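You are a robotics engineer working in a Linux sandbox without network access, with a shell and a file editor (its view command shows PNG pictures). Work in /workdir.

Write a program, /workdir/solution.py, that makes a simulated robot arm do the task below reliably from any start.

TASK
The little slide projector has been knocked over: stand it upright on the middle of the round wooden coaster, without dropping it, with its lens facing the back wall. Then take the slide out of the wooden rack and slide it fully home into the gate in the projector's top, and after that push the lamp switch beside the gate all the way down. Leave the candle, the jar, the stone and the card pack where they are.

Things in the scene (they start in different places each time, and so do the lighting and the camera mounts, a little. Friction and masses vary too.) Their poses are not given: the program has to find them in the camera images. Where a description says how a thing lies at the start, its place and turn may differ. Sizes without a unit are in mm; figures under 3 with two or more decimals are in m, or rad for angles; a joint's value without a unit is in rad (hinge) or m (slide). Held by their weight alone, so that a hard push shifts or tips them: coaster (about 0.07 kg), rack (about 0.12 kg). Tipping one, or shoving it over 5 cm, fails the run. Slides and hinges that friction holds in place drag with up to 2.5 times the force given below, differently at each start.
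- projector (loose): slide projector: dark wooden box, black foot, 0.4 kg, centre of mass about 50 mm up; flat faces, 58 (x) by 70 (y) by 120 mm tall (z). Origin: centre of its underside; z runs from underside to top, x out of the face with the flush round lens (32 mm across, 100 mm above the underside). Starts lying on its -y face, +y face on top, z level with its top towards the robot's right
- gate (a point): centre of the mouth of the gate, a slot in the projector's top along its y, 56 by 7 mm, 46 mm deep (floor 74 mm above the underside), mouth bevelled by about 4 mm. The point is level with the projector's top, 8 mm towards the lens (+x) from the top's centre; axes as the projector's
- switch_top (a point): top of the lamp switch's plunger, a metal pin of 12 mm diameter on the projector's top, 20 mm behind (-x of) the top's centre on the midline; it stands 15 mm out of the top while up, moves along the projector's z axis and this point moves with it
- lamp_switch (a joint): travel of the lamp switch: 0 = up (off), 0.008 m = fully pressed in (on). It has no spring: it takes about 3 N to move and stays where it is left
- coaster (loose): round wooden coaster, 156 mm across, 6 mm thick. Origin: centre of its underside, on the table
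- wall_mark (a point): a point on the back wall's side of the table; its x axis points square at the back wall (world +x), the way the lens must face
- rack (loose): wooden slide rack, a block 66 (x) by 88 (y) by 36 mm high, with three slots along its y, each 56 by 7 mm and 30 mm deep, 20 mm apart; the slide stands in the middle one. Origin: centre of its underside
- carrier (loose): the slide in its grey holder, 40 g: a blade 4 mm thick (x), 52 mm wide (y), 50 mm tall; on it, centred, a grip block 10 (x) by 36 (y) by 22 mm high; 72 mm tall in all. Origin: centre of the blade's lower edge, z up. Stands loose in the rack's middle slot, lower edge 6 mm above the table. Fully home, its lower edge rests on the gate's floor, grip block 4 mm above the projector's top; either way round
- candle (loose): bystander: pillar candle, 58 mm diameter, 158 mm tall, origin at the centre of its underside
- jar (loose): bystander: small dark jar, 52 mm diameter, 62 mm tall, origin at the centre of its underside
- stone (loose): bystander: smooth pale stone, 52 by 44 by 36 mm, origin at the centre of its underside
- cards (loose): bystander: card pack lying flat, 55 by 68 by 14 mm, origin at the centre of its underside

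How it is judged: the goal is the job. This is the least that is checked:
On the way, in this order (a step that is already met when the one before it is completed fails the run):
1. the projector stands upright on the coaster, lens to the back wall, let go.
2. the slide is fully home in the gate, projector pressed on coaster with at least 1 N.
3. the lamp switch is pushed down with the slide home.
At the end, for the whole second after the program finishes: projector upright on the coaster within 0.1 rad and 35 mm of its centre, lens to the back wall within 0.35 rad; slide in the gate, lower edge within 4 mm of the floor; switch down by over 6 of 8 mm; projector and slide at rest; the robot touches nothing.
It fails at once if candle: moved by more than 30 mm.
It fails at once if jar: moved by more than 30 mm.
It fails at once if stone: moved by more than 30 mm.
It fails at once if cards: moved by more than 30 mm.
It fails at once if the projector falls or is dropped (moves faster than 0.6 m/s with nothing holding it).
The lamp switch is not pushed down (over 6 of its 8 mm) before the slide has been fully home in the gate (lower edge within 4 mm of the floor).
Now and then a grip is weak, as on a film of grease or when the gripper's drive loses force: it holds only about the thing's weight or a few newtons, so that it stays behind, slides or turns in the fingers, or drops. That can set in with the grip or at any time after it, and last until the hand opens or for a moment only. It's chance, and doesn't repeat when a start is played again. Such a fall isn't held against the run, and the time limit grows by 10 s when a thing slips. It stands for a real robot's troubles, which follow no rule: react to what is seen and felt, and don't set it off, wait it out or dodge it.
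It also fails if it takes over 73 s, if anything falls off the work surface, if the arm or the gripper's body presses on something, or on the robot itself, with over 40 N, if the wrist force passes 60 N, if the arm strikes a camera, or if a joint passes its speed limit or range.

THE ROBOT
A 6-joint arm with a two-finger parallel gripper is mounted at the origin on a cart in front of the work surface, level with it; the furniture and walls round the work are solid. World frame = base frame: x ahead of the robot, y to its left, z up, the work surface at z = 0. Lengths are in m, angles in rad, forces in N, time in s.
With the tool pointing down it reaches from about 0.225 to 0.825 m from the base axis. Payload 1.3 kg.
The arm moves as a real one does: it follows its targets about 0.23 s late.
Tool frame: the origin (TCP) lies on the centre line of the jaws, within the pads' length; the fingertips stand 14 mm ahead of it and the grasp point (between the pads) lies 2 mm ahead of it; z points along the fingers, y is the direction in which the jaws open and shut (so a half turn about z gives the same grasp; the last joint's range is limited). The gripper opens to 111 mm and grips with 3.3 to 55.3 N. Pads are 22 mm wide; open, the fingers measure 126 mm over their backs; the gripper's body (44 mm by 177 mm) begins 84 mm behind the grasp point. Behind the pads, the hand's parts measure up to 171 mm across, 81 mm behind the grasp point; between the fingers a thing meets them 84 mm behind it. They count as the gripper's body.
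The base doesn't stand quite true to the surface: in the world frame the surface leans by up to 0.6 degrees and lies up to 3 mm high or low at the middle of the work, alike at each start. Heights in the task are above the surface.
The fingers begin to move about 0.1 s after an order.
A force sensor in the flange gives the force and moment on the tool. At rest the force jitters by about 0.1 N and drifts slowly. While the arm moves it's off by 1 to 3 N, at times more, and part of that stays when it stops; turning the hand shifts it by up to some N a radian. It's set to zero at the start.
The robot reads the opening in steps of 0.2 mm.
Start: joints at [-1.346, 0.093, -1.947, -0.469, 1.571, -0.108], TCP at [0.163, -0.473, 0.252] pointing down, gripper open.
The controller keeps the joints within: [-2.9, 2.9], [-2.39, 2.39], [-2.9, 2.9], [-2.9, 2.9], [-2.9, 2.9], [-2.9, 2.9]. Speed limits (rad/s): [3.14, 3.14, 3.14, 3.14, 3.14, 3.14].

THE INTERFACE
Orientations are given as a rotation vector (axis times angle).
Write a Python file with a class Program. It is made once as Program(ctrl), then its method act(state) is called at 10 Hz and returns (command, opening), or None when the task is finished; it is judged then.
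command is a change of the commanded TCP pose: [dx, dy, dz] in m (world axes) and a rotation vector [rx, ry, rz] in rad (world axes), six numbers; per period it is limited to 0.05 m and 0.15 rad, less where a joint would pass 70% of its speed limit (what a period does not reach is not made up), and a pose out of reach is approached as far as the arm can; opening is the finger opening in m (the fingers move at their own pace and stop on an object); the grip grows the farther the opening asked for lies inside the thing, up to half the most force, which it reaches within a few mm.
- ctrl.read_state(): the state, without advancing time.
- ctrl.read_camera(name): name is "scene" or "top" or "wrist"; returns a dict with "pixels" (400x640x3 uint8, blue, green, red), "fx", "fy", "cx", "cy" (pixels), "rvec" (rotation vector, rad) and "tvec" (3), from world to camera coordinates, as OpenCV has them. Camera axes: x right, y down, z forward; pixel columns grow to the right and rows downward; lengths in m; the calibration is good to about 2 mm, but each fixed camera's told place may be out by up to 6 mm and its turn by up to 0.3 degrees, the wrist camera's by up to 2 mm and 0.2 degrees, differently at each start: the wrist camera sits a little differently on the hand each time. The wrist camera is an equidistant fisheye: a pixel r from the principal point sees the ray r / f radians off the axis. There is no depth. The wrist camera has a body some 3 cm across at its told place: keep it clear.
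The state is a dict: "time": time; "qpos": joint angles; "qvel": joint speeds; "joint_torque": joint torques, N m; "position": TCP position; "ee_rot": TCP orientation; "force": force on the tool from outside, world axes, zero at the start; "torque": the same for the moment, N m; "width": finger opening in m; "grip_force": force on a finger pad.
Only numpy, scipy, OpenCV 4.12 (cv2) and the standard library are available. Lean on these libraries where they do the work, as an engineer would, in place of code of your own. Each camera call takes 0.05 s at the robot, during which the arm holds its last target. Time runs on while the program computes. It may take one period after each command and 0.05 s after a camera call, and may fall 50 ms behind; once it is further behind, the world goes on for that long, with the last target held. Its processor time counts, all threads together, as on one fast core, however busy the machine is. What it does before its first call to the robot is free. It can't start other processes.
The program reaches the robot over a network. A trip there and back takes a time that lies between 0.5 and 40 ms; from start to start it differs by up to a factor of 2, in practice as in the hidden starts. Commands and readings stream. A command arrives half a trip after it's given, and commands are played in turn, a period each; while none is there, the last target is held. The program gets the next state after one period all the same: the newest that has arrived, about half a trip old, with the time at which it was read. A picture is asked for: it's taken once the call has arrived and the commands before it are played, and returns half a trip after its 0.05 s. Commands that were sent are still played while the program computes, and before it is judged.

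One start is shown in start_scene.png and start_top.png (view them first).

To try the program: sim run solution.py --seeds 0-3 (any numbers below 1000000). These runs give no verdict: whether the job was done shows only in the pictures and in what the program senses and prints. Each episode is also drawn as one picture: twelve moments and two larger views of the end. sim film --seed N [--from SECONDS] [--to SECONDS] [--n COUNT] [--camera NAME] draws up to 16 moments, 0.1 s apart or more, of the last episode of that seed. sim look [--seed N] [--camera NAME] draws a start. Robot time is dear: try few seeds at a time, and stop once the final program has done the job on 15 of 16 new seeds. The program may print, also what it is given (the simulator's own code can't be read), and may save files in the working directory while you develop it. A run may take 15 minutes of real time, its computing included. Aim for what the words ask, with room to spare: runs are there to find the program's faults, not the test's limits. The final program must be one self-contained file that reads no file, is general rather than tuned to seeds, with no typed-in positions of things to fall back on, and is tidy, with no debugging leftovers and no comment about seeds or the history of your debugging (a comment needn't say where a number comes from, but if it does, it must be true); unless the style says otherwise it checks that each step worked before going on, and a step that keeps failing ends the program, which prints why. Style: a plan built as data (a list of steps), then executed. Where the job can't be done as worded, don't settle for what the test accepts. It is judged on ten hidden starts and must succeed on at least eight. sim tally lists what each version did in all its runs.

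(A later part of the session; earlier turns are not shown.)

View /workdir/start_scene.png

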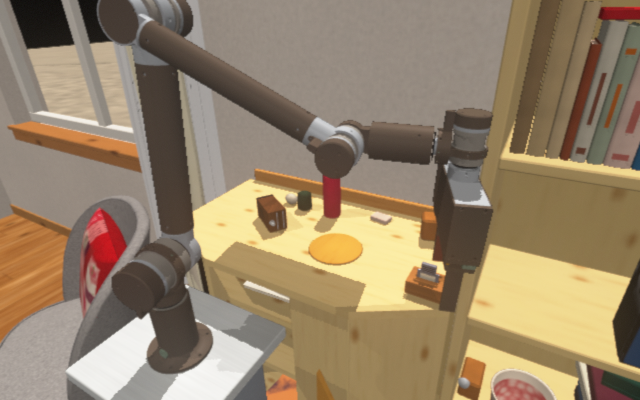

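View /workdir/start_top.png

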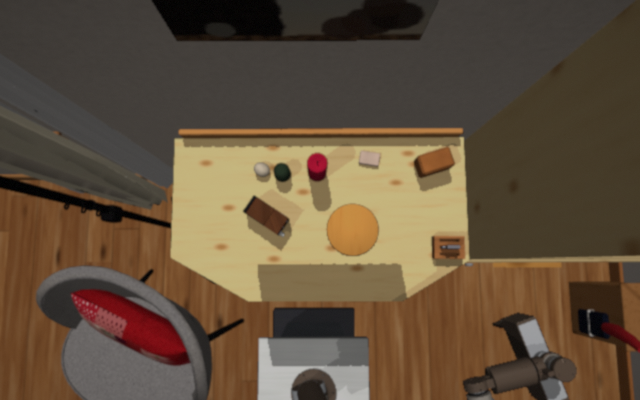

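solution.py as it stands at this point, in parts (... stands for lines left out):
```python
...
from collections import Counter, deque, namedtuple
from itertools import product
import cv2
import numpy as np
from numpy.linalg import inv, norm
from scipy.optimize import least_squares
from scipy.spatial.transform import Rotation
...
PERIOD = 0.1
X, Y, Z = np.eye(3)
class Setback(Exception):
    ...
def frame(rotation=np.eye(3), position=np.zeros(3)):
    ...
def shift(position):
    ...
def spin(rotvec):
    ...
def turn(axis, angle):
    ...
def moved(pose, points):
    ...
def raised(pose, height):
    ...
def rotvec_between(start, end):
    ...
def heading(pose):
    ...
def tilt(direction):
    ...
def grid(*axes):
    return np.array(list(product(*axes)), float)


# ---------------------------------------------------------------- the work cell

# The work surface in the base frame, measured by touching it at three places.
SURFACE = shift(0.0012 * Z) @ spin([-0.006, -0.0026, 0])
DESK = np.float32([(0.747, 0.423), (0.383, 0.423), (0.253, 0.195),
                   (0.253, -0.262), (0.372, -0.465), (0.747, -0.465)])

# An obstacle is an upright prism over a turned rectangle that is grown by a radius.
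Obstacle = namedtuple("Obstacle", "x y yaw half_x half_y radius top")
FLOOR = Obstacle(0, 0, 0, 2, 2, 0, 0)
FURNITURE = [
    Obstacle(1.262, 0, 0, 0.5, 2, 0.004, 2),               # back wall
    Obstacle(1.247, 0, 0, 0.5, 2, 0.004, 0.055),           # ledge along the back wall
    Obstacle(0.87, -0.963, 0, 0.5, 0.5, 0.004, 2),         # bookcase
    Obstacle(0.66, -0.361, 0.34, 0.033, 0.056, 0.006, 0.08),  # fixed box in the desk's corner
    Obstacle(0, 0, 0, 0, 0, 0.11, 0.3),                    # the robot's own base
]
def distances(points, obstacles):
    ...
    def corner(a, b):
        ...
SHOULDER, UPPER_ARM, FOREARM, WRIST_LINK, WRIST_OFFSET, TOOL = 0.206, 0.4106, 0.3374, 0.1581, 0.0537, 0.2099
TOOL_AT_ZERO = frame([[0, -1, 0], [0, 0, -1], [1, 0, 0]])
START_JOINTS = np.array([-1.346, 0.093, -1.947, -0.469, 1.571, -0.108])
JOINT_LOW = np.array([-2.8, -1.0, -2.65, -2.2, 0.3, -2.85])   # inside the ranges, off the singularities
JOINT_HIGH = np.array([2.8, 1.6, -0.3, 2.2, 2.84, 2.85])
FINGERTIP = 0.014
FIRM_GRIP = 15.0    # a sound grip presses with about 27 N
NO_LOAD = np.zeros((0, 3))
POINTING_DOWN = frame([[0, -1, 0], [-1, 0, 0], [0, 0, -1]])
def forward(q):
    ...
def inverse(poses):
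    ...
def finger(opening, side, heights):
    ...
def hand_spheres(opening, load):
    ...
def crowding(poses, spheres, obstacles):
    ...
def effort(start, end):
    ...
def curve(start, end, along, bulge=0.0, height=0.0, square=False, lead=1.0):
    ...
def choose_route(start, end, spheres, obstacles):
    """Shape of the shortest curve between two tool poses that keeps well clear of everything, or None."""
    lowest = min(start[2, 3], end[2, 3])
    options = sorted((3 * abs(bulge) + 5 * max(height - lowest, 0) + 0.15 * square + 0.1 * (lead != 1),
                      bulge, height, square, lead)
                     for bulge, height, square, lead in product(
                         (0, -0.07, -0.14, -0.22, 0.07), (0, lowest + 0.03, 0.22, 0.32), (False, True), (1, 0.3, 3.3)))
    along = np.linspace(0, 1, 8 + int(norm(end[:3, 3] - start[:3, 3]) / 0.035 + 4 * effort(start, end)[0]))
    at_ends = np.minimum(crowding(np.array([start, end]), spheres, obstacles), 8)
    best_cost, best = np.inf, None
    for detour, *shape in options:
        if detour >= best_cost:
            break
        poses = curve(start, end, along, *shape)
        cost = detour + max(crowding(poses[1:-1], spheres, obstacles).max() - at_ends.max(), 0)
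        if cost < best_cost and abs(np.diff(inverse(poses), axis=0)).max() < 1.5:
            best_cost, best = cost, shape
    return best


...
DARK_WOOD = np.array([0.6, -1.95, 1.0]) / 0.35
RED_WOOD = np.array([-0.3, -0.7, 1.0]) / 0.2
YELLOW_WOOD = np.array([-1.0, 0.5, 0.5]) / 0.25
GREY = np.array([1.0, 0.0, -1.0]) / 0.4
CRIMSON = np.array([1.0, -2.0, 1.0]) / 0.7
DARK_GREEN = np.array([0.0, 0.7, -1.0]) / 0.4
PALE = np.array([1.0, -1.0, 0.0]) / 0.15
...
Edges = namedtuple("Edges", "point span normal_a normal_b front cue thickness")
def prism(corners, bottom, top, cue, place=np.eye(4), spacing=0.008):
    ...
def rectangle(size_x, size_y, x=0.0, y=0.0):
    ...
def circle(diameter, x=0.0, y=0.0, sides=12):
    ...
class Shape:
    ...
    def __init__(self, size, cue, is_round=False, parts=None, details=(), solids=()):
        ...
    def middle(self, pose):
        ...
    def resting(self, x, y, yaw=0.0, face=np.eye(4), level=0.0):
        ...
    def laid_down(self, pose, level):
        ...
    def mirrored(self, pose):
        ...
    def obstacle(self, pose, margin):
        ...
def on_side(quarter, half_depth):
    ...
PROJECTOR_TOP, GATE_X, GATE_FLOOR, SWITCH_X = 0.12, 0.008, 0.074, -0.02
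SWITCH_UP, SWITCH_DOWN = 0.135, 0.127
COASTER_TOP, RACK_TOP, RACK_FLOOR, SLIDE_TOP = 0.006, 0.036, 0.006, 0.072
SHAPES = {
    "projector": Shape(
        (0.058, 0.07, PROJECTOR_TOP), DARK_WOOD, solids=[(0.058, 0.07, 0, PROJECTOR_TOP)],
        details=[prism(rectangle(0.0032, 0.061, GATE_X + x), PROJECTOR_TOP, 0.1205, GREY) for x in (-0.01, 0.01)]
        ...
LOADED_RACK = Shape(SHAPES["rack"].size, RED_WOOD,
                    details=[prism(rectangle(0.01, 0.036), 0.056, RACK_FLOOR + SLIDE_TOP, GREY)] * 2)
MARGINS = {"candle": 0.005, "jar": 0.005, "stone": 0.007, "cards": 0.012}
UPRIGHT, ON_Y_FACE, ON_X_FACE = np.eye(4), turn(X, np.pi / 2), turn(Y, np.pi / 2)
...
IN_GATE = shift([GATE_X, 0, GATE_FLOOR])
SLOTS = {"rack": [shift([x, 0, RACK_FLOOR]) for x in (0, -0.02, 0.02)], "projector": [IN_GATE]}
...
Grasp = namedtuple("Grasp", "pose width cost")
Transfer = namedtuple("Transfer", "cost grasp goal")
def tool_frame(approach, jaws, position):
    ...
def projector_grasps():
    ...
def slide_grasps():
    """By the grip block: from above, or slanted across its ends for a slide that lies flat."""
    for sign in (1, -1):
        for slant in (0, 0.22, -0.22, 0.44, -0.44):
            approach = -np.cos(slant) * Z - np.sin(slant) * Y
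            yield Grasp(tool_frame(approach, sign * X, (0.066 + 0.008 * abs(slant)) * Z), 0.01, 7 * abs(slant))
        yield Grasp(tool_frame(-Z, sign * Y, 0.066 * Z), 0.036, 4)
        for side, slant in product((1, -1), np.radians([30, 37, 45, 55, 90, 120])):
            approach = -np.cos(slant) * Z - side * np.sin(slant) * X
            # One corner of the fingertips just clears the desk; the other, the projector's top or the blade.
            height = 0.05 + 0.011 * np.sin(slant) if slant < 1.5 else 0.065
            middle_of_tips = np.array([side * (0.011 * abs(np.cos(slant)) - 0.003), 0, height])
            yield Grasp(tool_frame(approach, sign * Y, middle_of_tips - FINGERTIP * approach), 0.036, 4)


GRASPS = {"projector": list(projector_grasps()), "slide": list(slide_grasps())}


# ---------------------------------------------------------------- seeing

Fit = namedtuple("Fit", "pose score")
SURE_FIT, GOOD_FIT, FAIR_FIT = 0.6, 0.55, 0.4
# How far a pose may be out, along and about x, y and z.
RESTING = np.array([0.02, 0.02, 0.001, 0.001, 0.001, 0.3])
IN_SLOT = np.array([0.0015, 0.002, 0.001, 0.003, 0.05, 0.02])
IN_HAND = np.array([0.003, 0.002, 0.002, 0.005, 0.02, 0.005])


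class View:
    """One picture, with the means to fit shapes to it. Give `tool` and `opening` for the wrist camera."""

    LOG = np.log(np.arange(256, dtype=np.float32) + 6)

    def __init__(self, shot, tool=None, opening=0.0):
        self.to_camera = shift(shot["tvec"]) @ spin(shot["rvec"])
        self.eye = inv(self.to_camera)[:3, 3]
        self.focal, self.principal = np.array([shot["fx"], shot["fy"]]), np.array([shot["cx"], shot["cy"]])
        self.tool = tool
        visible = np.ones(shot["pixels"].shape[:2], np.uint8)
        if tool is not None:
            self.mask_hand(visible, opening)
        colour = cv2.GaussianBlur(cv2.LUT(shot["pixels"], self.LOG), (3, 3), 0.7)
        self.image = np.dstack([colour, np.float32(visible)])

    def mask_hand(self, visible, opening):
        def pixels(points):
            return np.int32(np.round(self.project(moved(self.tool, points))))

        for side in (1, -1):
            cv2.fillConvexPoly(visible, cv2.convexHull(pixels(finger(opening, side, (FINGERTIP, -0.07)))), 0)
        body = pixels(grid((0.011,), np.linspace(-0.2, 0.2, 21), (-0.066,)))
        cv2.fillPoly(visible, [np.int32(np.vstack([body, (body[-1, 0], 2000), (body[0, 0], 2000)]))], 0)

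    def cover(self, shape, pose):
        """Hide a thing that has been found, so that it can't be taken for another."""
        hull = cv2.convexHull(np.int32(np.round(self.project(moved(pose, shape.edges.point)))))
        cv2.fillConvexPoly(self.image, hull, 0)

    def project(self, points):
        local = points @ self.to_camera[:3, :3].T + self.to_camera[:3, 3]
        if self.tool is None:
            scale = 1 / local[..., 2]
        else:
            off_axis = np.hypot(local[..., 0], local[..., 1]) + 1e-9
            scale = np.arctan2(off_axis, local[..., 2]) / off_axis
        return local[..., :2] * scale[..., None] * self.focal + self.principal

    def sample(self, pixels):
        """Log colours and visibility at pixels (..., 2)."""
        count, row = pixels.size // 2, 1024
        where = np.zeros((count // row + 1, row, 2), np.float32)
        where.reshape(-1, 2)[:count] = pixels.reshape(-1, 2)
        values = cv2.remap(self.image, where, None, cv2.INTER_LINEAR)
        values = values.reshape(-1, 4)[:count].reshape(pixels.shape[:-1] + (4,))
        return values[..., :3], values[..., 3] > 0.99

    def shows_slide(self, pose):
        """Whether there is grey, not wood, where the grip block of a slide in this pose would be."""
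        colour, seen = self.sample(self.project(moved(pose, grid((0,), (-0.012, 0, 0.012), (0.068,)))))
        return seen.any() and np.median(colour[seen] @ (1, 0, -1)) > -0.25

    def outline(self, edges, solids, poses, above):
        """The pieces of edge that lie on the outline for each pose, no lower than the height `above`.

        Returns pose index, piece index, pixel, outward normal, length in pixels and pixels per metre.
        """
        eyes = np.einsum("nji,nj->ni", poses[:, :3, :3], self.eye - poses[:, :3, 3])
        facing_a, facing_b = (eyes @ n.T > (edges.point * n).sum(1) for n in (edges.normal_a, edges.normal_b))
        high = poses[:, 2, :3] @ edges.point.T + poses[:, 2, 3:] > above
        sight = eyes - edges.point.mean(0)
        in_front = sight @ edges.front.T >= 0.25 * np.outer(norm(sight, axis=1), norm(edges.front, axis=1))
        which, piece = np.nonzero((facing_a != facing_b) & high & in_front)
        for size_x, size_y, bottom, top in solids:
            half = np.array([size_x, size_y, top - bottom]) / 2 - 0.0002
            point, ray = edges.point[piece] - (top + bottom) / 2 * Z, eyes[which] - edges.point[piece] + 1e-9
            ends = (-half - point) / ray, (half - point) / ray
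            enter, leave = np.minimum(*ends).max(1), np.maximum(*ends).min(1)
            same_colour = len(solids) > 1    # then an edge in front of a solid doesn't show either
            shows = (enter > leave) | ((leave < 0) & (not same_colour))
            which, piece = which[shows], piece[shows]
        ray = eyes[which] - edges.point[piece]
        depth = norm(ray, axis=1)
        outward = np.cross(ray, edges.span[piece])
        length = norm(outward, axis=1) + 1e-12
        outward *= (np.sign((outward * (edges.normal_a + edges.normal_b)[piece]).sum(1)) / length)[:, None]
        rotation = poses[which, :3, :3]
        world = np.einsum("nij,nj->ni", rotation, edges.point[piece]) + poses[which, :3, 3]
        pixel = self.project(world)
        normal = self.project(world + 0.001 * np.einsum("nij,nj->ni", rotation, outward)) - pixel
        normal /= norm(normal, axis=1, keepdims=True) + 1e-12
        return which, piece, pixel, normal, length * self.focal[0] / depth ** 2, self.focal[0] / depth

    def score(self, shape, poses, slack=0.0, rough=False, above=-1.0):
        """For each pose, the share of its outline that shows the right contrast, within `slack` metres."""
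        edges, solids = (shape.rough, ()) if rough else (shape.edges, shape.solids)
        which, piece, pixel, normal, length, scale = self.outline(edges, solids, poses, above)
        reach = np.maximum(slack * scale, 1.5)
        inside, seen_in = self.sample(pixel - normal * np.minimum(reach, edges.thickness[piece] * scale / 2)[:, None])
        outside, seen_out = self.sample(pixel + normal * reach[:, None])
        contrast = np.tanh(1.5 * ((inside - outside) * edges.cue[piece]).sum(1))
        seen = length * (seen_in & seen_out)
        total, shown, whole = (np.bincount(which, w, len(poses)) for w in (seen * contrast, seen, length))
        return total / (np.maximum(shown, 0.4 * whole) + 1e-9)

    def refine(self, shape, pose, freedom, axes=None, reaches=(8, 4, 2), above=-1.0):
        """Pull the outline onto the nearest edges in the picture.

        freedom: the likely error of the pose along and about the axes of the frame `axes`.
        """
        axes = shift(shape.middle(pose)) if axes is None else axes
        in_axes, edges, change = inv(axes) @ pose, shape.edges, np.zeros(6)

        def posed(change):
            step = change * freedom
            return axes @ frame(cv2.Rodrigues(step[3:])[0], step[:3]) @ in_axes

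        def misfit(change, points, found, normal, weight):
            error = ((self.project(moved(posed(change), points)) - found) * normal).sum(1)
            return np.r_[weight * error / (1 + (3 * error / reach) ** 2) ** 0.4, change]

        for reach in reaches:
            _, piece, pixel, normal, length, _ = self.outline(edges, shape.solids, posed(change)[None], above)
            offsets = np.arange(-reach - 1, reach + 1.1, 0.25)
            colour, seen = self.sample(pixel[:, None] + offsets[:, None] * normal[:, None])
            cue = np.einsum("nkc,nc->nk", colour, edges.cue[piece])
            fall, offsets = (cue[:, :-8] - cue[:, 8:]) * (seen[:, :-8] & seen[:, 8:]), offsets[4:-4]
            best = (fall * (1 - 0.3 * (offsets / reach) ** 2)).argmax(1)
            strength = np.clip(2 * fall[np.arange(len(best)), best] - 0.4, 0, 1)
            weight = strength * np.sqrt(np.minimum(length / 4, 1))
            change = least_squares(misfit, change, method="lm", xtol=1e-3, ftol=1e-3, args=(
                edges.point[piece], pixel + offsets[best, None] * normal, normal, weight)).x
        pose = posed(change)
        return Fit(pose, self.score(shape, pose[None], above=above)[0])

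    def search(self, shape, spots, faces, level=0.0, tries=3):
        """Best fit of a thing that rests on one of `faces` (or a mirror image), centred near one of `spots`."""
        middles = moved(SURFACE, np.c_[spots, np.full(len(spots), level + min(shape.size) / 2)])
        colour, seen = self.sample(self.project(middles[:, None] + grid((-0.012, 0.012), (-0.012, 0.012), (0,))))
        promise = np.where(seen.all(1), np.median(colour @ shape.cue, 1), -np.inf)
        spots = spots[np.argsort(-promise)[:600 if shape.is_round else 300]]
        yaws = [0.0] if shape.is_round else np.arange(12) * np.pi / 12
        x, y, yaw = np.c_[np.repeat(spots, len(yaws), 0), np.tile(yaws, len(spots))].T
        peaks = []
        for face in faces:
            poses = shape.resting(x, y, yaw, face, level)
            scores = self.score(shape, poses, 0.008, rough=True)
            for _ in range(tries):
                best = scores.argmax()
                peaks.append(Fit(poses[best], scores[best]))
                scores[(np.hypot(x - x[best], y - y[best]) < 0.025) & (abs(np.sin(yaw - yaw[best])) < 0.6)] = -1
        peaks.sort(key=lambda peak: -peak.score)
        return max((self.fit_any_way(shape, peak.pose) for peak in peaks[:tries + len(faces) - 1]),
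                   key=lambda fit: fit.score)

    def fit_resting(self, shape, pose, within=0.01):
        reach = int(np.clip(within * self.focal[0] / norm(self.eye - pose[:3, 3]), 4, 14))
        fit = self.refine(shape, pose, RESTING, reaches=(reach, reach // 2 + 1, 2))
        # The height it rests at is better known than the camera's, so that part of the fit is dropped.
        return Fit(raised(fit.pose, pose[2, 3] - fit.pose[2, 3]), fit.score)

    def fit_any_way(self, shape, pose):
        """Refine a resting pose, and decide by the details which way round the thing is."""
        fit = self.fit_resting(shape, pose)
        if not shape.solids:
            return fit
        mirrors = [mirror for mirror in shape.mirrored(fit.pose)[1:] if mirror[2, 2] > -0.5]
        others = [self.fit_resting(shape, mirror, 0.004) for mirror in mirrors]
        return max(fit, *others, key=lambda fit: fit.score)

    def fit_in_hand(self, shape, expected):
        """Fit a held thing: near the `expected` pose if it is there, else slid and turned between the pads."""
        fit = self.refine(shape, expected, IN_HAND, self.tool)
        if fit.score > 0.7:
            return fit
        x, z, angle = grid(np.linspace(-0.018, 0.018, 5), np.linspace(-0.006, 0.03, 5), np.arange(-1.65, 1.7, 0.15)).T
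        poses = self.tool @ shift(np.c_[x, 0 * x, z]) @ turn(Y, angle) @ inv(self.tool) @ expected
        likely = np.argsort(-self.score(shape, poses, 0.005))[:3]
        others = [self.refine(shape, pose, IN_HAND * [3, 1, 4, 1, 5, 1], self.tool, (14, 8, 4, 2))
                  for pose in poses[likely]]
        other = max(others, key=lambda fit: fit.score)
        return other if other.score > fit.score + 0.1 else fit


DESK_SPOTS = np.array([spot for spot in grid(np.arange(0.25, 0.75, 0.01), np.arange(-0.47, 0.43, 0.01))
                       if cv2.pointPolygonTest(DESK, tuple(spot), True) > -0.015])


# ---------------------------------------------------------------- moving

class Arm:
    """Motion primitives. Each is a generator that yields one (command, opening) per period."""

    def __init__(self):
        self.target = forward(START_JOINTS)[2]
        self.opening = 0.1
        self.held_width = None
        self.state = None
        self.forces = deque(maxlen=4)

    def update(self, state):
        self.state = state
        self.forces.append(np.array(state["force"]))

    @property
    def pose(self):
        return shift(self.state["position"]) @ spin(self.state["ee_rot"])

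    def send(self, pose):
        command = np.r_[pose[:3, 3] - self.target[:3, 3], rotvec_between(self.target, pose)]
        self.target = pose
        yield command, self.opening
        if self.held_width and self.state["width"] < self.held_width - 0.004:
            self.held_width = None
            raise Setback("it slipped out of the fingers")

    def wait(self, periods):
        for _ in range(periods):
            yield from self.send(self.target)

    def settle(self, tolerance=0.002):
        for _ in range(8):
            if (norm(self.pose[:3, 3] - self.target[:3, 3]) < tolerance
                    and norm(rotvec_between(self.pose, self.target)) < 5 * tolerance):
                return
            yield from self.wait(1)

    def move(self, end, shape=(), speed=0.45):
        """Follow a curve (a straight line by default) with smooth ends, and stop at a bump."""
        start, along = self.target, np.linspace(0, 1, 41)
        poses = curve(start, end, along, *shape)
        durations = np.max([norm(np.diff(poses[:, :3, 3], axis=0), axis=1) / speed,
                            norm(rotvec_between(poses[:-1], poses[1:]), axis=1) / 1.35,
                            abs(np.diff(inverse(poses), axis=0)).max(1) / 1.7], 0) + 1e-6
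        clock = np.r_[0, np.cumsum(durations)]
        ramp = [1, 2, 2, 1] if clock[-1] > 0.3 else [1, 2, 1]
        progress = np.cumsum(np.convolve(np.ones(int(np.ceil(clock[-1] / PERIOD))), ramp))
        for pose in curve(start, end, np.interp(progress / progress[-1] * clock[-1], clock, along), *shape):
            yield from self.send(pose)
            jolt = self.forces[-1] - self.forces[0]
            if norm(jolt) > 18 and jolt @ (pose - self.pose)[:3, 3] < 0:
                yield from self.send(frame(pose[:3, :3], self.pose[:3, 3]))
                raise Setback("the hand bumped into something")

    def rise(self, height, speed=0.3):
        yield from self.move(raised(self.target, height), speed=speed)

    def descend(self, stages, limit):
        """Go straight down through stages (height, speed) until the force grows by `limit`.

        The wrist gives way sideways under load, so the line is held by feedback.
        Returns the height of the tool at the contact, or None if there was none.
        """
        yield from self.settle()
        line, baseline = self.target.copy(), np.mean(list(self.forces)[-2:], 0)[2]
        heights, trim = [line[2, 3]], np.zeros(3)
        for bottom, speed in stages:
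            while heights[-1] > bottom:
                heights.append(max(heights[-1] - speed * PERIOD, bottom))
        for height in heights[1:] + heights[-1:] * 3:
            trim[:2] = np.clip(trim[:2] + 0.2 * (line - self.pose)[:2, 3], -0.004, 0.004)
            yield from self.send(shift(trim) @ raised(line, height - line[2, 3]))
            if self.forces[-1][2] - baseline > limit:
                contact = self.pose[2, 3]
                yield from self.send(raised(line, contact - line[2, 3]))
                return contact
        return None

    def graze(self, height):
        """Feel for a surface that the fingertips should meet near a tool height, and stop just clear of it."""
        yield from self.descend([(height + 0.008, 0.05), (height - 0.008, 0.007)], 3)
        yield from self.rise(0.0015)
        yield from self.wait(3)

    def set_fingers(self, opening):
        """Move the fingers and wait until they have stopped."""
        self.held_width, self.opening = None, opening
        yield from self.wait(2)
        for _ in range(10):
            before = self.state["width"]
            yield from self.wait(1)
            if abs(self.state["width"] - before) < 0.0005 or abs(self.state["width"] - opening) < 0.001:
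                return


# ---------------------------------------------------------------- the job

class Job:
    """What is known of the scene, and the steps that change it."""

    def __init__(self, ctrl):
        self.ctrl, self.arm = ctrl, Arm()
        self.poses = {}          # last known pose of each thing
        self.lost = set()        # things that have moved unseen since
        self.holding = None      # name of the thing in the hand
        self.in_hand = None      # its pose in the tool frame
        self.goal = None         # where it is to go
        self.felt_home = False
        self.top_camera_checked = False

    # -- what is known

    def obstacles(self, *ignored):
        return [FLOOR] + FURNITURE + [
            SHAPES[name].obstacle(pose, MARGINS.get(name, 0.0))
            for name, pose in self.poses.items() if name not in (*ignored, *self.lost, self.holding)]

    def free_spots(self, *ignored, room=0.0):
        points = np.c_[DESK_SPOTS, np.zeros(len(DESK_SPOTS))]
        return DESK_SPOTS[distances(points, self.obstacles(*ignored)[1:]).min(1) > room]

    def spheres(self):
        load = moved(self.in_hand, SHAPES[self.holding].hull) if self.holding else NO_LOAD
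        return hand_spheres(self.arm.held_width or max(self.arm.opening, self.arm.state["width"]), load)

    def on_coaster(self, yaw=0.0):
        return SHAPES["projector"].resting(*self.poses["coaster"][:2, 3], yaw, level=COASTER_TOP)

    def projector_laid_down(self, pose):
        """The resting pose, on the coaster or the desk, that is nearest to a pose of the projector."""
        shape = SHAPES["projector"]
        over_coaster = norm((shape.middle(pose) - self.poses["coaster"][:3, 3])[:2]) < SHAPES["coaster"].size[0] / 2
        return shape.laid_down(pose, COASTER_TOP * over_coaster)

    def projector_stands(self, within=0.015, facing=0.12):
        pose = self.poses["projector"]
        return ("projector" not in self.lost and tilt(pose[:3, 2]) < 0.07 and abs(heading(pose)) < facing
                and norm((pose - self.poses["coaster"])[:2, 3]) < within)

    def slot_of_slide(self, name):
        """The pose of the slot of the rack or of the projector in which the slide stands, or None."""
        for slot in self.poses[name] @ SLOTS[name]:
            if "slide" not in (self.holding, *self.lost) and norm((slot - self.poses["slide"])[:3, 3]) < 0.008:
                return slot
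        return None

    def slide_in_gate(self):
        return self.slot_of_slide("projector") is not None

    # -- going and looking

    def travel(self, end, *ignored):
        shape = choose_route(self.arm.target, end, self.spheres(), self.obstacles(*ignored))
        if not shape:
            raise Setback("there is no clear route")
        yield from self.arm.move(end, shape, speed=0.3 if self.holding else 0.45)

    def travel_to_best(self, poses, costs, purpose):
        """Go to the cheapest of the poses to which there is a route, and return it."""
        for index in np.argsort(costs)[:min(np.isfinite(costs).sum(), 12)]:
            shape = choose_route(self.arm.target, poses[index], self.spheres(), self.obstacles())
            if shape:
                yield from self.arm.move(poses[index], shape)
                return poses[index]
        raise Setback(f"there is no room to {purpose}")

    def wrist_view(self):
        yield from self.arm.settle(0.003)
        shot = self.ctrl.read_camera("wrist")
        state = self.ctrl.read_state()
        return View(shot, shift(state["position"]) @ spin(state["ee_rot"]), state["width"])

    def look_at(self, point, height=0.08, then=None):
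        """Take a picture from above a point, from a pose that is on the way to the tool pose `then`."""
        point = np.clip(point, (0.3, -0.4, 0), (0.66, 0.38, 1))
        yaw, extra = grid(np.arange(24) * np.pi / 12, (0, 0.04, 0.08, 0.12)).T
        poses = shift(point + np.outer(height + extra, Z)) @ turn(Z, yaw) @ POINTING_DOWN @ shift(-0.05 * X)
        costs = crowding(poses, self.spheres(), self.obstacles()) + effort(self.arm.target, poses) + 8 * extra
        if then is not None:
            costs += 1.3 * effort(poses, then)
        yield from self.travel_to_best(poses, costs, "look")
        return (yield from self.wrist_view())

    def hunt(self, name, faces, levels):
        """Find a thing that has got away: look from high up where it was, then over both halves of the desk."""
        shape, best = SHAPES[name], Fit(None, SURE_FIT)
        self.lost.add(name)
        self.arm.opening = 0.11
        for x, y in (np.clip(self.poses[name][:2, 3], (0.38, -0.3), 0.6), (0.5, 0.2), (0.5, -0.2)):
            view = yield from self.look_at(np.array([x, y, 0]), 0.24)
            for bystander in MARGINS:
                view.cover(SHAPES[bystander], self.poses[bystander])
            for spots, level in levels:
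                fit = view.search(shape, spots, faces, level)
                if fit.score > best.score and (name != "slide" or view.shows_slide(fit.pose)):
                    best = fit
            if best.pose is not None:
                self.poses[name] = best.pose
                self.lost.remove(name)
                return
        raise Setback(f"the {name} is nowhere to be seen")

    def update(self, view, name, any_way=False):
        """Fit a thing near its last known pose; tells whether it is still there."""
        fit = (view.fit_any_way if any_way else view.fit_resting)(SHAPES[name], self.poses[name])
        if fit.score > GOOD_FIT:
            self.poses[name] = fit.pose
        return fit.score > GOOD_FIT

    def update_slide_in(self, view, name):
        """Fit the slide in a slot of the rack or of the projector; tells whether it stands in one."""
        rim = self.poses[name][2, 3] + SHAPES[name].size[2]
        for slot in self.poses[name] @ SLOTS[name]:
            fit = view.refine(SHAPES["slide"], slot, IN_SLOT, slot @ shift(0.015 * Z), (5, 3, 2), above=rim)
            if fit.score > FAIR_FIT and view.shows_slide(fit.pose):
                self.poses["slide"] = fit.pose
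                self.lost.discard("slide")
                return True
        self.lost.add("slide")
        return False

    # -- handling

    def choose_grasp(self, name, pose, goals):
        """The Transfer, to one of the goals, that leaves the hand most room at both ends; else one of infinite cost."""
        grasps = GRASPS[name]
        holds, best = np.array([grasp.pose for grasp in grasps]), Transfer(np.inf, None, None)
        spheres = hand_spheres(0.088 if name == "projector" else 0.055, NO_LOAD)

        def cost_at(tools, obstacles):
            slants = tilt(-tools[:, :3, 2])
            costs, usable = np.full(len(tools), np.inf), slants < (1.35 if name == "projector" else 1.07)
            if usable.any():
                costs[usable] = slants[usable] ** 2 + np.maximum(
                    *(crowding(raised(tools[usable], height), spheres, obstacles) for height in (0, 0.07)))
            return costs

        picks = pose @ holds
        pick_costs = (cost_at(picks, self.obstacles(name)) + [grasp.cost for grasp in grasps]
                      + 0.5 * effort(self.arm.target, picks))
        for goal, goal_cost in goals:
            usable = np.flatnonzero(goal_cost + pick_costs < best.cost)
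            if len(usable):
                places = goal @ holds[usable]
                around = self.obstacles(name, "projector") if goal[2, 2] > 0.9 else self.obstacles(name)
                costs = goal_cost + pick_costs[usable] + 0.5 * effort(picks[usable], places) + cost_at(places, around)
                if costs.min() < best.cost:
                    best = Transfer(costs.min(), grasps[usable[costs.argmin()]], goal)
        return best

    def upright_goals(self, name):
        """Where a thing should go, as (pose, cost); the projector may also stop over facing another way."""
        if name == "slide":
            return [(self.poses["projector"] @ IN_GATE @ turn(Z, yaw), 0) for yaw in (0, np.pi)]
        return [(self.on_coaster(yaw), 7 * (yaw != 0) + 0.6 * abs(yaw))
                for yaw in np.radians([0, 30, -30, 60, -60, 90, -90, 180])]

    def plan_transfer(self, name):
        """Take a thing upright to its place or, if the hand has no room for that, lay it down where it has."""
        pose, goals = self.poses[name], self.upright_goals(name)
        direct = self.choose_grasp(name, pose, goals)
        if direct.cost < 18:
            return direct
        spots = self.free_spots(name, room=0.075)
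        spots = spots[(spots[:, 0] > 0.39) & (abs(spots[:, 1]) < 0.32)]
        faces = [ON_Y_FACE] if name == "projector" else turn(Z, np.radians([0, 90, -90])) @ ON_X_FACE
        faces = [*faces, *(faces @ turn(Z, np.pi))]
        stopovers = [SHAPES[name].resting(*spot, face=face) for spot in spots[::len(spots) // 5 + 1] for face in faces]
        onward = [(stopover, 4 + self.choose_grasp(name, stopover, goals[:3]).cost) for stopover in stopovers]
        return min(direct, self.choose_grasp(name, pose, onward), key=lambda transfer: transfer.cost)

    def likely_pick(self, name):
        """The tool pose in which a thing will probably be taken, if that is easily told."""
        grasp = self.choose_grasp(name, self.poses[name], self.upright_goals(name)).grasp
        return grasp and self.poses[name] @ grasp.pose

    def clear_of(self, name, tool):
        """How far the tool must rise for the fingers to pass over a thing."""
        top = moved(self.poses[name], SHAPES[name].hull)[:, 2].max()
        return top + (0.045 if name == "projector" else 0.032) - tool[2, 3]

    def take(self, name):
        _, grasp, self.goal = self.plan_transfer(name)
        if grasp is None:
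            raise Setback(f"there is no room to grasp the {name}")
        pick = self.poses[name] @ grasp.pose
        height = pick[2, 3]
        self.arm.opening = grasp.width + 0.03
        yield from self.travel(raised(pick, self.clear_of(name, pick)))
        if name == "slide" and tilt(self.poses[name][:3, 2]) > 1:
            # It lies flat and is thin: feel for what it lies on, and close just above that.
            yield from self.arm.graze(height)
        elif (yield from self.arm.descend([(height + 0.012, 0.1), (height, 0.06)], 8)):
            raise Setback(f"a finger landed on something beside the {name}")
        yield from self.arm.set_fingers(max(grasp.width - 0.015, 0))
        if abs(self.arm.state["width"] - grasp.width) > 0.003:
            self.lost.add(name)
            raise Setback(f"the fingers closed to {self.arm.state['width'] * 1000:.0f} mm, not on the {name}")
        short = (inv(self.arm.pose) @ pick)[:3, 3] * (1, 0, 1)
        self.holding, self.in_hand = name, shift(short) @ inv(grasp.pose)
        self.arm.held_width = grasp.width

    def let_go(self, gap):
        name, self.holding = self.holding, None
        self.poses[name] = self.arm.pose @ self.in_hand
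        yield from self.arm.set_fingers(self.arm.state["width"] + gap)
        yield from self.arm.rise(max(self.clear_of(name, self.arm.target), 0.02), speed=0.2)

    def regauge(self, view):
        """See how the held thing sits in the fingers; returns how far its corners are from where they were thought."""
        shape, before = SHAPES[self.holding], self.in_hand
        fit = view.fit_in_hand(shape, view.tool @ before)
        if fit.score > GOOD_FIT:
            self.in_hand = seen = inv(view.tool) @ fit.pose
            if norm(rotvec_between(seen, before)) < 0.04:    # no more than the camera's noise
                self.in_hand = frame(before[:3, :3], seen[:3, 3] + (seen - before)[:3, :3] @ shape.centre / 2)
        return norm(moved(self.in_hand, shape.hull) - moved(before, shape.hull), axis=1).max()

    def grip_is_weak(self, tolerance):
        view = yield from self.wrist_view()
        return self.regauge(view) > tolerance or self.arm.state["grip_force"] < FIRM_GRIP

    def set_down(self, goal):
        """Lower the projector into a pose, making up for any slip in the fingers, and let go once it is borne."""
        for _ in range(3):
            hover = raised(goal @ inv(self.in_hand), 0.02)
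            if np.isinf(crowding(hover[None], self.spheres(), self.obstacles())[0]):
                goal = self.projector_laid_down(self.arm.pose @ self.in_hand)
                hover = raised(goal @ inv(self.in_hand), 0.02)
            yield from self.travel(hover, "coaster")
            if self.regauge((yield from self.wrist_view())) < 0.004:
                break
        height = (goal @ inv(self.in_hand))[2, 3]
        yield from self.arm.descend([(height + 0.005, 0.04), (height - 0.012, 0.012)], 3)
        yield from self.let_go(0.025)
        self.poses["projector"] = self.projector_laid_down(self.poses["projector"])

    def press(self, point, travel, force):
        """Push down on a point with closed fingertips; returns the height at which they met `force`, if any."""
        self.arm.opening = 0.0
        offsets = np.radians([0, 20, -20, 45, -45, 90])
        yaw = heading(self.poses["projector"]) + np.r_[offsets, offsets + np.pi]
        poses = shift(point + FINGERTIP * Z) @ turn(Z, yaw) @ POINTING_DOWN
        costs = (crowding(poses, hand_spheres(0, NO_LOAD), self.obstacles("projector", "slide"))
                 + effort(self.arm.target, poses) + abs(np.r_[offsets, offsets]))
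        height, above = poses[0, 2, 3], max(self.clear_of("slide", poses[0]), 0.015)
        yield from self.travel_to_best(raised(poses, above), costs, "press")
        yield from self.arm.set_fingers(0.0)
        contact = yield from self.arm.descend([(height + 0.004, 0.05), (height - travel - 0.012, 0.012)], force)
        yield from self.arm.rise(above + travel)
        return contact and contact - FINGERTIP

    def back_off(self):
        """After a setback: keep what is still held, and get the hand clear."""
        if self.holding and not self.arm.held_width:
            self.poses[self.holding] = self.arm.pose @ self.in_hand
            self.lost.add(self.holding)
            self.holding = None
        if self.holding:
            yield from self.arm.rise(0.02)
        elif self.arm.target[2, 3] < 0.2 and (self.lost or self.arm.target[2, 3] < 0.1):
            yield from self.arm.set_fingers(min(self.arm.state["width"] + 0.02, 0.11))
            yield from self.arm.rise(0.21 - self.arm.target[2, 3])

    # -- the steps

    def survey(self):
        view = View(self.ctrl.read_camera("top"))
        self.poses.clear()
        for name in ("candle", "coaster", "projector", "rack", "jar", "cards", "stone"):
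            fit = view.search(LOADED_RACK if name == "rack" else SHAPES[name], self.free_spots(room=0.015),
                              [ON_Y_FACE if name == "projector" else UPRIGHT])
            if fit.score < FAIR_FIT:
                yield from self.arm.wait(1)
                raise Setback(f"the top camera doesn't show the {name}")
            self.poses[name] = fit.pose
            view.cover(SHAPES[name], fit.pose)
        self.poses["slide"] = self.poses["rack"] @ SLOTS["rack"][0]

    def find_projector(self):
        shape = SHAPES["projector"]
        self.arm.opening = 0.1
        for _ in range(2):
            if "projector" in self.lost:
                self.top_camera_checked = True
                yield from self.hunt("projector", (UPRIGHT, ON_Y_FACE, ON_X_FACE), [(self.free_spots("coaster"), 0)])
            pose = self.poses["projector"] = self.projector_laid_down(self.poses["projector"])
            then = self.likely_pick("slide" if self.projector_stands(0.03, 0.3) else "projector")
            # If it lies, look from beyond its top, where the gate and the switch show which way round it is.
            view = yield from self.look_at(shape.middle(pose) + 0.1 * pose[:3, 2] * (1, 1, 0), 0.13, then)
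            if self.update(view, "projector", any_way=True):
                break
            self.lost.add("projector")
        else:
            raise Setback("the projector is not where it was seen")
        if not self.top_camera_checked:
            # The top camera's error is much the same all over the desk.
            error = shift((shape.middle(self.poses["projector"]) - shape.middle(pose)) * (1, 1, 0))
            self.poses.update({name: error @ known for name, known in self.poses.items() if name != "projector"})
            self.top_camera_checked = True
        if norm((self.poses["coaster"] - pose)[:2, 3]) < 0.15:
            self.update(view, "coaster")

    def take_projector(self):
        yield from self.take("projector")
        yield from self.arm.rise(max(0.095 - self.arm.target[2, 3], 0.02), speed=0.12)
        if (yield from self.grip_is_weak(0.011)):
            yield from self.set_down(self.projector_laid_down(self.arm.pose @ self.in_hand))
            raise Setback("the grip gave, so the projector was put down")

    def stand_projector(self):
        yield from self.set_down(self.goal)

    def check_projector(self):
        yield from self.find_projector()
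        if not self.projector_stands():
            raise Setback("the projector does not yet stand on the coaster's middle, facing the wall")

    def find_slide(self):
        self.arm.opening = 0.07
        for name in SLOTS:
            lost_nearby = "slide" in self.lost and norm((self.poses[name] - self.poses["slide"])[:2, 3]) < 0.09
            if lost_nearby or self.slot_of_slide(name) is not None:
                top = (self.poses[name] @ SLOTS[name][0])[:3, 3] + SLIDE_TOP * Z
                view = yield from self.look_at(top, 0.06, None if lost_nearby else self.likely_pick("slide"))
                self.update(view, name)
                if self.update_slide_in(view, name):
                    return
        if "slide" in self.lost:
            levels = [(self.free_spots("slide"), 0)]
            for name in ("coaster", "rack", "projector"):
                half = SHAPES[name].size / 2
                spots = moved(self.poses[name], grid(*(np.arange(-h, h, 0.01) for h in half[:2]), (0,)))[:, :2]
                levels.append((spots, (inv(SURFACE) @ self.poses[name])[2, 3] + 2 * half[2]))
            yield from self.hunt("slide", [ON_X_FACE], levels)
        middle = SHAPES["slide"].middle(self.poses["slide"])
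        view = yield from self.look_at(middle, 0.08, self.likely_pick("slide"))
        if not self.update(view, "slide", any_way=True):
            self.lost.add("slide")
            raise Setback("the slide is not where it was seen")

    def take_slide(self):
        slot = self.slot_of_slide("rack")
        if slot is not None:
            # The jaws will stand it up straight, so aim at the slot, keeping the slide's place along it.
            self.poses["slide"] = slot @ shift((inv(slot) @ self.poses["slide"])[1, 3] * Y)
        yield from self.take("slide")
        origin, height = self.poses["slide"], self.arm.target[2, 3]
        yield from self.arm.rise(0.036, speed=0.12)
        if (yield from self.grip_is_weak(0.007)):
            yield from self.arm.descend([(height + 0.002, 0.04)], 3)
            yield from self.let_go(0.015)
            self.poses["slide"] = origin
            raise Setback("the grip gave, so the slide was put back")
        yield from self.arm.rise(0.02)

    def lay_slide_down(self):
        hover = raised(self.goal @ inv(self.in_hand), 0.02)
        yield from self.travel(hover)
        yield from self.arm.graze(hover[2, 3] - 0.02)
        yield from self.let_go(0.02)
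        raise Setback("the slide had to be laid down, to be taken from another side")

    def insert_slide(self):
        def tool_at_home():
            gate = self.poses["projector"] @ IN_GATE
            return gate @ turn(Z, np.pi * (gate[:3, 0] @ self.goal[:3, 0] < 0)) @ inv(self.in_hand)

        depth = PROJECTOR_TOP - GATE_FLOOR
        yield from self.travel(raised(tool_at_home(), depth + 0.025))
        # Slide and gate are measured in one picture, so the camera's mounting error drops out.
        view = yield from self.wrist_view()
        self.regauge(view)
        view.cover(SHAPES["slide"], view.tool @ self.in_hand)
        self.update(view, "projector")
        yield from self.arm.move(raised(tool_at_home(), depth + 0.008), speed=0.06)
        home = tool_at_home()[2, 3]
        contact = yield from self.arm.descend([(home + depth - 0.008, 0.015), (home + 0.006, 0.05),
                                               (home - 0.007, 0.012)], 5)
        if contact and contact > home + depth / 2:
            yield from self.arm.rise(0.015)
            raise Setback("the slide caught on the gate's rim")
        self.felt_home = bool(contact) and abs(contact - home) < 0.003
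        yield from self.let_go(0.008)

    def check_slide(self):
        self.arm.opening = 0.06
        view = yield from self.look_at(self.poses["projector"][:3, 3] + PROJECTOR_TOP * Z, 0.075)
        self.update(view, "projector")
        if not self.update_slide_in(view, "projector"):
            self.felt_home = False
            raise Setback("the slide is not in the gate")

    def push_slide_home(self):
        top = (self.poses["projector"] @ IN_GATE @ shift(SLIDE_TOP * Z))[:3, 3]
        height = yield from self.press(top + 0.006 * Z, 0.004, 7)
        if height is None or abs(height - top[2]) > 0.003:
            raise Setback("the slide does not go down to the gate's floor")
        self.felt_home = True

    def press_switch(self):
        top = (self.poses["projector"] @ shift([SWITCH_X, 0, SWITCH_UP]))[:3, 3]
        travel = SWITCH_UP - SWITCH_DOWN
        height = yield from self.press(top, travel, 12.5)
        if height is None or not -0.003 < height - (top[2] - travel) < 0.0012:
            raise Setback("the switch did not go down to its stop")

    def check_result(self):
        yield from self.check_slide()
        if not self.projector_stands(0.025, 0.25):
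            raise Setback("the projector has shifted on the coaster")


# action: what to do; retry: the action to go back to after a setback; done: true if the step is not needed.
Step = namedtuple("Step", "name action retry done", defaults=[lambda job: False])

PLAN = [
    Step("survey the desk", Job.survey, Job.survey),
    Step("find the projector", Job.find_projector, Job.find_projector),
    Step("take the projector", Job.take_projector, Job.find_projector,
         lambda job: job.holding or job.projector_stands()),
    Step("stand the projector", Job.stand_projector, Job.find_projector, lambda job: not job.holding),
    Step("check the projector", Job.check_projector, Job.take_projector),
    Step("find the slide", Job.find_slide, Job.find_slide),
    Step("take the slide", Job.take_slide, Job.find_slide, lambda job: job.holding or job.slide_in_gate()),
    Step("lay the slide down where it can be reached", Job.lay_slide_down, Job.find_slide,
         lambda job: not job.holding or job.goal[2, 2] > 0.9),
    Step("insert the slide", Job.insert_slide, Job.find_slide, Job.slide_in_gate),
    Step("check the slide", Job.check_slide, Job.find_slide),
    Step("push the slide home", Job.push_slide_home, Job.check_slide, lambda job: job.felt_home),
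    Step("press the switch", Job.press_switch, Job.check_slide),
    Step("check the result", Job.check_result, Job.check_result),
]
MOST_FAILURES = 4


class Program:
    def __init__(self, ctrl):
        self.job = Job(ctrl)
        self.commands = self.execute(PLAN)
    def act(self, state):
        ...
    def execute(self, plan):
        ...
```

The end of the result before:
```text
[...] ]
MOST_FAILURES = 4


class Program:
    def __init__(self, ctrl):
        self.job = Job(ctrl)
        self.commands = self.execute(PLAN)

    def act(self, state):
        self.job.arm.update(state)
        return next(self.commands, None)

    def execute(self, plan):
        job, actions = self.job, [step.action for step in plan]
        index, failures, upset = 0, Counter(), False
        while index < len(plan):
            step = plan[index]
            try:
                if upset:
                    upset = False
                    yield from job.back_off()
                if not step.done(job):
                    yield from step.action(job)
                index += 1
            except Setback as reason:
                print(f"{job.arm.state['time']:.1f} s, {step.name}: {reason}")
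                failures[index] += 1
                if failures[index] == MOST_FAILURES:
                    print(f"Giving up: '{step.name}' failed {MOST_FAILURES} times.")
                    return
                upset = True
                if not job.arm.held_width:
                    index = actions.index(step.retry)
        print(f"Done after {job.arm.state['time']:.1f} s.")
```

```bash
cd /workdir; python3 - <<'E'
s=open('solution.py').read()
def rep(a,b):
    global s
    assert s.count(a)==1,(s.count(a),a); s=s.replace(a,b)
rep('''        cost = detour + max(crowding(poses[1:-1], spheres, obstacles).max() - at_ends.max(), 0)
''','''        # Close to an end, the crowding of that end can't be helped.
        from_ends = norm(poses[1:-1, None, :3, 3] - poses[[0, -1], :3, 3], axis=2)
        excused = (at_ends * np.clip(1.2 - from_ends / 0.08, 0, 1)).max(1)
        cost = detour + max((crowding(poses[1:-1], spheres, obstacles) - excused).max(), 0)
''')
rep("Job.check_projector, Job.take_projector)","Job.check_projector, Job.find_projector)")
rep('''            if fit.score < FAIR_FIT:
                yield from self.arm.wait(1)
                raise Setback(f"the top camera doesn't show the {name}")
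            self.poses[name] = fit.pose
            view.cover(SHAPES[name], fit.pose)
''','''            if fit.score > FAIR_FIT:
                self.poses[name] = fit.pose
                view.cover(SHAPES[name], fit.pose)
            elif name in ("cards", "stone"):    # low enough to be hidden by the candle, which is given room anyway
                print(f"The top camera doesn't show the {name}.")
            else:
                yield from self.arm.wait(1)
                raise Setback(f"the top camera doesn't show the {name}")
''')
rep("for bystander in MARGINS:","for bystander in MARGINS.keys() & self.poses.keys():")
rep('''            raise Setback("the projector has shifted on the coaster")
''','''            raise Setback("the projector has shifted on the coaster")
        pose = self.poses["projector"]
        print(f"The projector stands {norm((pose - self.poses['coaster'])[:2, 3]) * 1000:.0f} mm from the coaster's "
              f"centre, its lens {abs(heading(pose)):.2f} rad off; the slide is home and the switch is down.")
''')
rep('''        self.update(view, "projector")
        if not self.update_slide_in(view, "projector"):''','''        if not self.update(view, "projector"):
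            raise Setback("the projector is not where it was stood")
        self.update(view, "coaster")
        if not self.update_slide_in(view, "projector"):''')
rep('"""Go to the cheapest of the poses to which there is a route, and return it."""','"""Go to the cheapest of the poses to which there is a route."""')
rep("                return poses[index]\n","                return\n")
rep("DESK = np.float32(","# The desk's outline and the furniture round it, which are the same at every start.\nDESK = np.float32(")
rep('''        """The Transfer, to one of the goals, that leaves the hand most room at both ends; else one of infinite cost."""''','''        """The Transfer to one of the goals that leaves the hand most room; its cost is infinite if none does."""''')
rep('''        faces = [*faces, *(faces @ turn(Z, np.pi))]
''','''        if name == "projector":
            faces.append(ON_Y_FACE @ turn(Z, np.pi))
''')
rep('''        faces = [ON_Y_FACE] if name == "projector" else turn(Z, np.radians([0, 90, -90])) @ ON_X_FACE
        if name == "projector":
            faces.append(ON_Y_FACE @ turn(Z, np.pi))
''','''        faces = [ON_Y_FACE] if name == "projector" else turn(Z, np.radians([0, 90, -90])) @ ON_X_FACE
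        faces = [face @ turn(Z, flip) for face in faces for flip in (0, np.pi)]
''')
rep('''MOST_FAILURES = 4''','''MOST_FAILURES = 5''')
open('solution.py','w').write(s)
E
export OMP_NUM_THREADS=1; python3 dev/mock.py 0 140 | tail -n +3; python3 dev/t1.py | tail -3; awk 'length>120' solution.py; sim run solution.py --seeds 100-103
```

```text
2 39.8 room 0.007 q 1.97 or stands 0 mm from the coaster's centre, its lens 0.00 rad off; the slide is home and the switch is down. | Done after 39.8 s. | 
3 31.3 room 0.019 q 1.93 or stands 0 mm from the coaster's centre, its lens 0.00 rad off; the slide is home and the switch is down. | Done after 31.3 s. | 
4 44.3 room 0.016 q 1.97 or stands 0 mm from the coaster's centre, its lens 0.00 rad off; the slide is home and the switch is down. | Done after 44.3 s. | 
5 28.4 room 0.014 q 1.91 or stands 0 mm from the coaster's centre, its lens 0.00 rad off; the slide is home and the switch is down. | Done after 28.4 s. | 
6 28.8 room 0.024 q 1.95 or stands 0 mm from the coaster's centre, its lens 0.00 rad off; the slide is home and the switch is down. | Done after 28.8 s. | 
7 27.9 room 0.016 q 1.87 or stands 0 mm from the coaster's centre, its lens 0.00 rad off; the slide is home and the switch is down. | Done after 27.9 s. | 
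8 28.2 room 0.075 q 1.88 or stands 0 mm from the coaster's centre, its lens 0.00 rad off; the slide is home and the switch is down. | Done after 28.2 s. | 
9 31.9 room 0.023 q 1.92 or stands 0 mm from the coaster's centre, its lens 0.00 rad off; the slide is home and the switch is down. | Done after 31.9 s. | 
10 28.2 room 0.003 q 1.97 or stands 0 mm from the coaster's centre, its lens 0.00 rad off; the slide is home and the switch is down. | Done after 28.2 s. | 
11 28.6 room 0.011 q 1.89 or stands 0 mm from the coaster's centre, its lens 0.00 rad off; the slide is home and the switch is down. | Done after 28.6 s. | 
12 37.2 room 0.017 q 1.91 or stands 0 mm from the coaster's centre, its lens 0.00 rad off; the slide is home and the switch is down. | Done after 37.2 s. | 
13 31.5 room 0.023 q 1.96 or stands 0 mm from the coaster's centre, its lens 0.00 rad off; the slide is home and the switch is down. | Done after 31.5 s. | 
14 28.8 room 0.023 q 1.96 or stands 0 mm from the coaster's centre, its lens 0.00 rad off; the slide is home and the switch is down. | Done after 28.8 s. | 
15 32.0 room 0.024 q 1.93 or stands 0 mm from the coaster's centre, its lens 0.00 rad off; the slide is home and the switch is down. | Done after 32.0 s. | 
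49 6.3 room 0.040 q 1.96 rojector | 6.3 s, take the projector: there is no room to grasp the projector | Giving up: 'take the projector' failed 5 times. | 
ok 0.9928571428571429 times [27.6   29.05  37.025 39.81  44.3  ]
13 0.44 0.01 [0.828 0.939 0.751 0.888 0.681 0.929 0.781] slant 45.0 0.0 0.0 1.0
14 0.42 0.01 [0.965 0.965 0.847 0.916 0.855 0.948 0.802] slant 15.0 0.8 0.0 1.0
15 0.4 0.01 [0.715 0.961 0.715 0.935 0.685 0.884 0.607] slant 52.0 0.0 0.0 1.0
seed 100: ran (32.02 s, 0.54 s of it while the program computed)
  peaks (forces smoothed over 0.04 s; joint_speed as a share of its limit): {'wrist_N': 13.86, 'joint_speed': 0.49}
  printed:
    The projector stands 3 mm from the coaster's centre, its lens 0.02 rad off; the slide is home and the switch is down.
    Done after 30.6 s.
seed 101: ran (31.12 s, 0.53 s of it while the program computed)
  peaks (forces smoothed over 0.04 s; joint_speed as a share of its limit): {'wrist_N': 16.69, 'joint_speed': 0.44}
  printed:
    The projector stands 3 mm from the coaster's centre, its lens 0.00 rad off; the slide is home and the switch is down.
    Done after 29.7 s.
seed 102: ran (36.2 s, 0.63 s of it while the program computed)
  peaks (forces smoothed over 0.04 s; joint_speed as a share of its limit): {'wrist_N': 16.37, 'joint_speed': 0.41}
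  printed:
    29.2 s, press the switch: the hand bumped into something
    The projector stands 5 mm from the coaster's centre, its lens 0.01 rad off; the slide is home and the switch is down.
    Done after 34.8 s.
seed 103: ran (32.57 s, 0.36 s of it while the program computed)
  peaks (forces smoothed over 0.04 s; joint_speed as a share of its limit): {'wrist_N': 15.62, 'joint_speed': 0.46}
  printed:
    The projector stands 6 mm from the coaster's centre, its lens 0.01 rad off; the slide is home and the switch is down.
    Done after 31.2 s.
seed 100 drawn, picture: /workdir/pics/film_39_100.png
seed 101 drawn, picture: /workdir/pics/film_39_101.png
seed 102 drawn, picture: /workdir/pics/film_39_102.png
seed 103 drawn, picture: /workdir/pics/film_39_103.png
4 run
```

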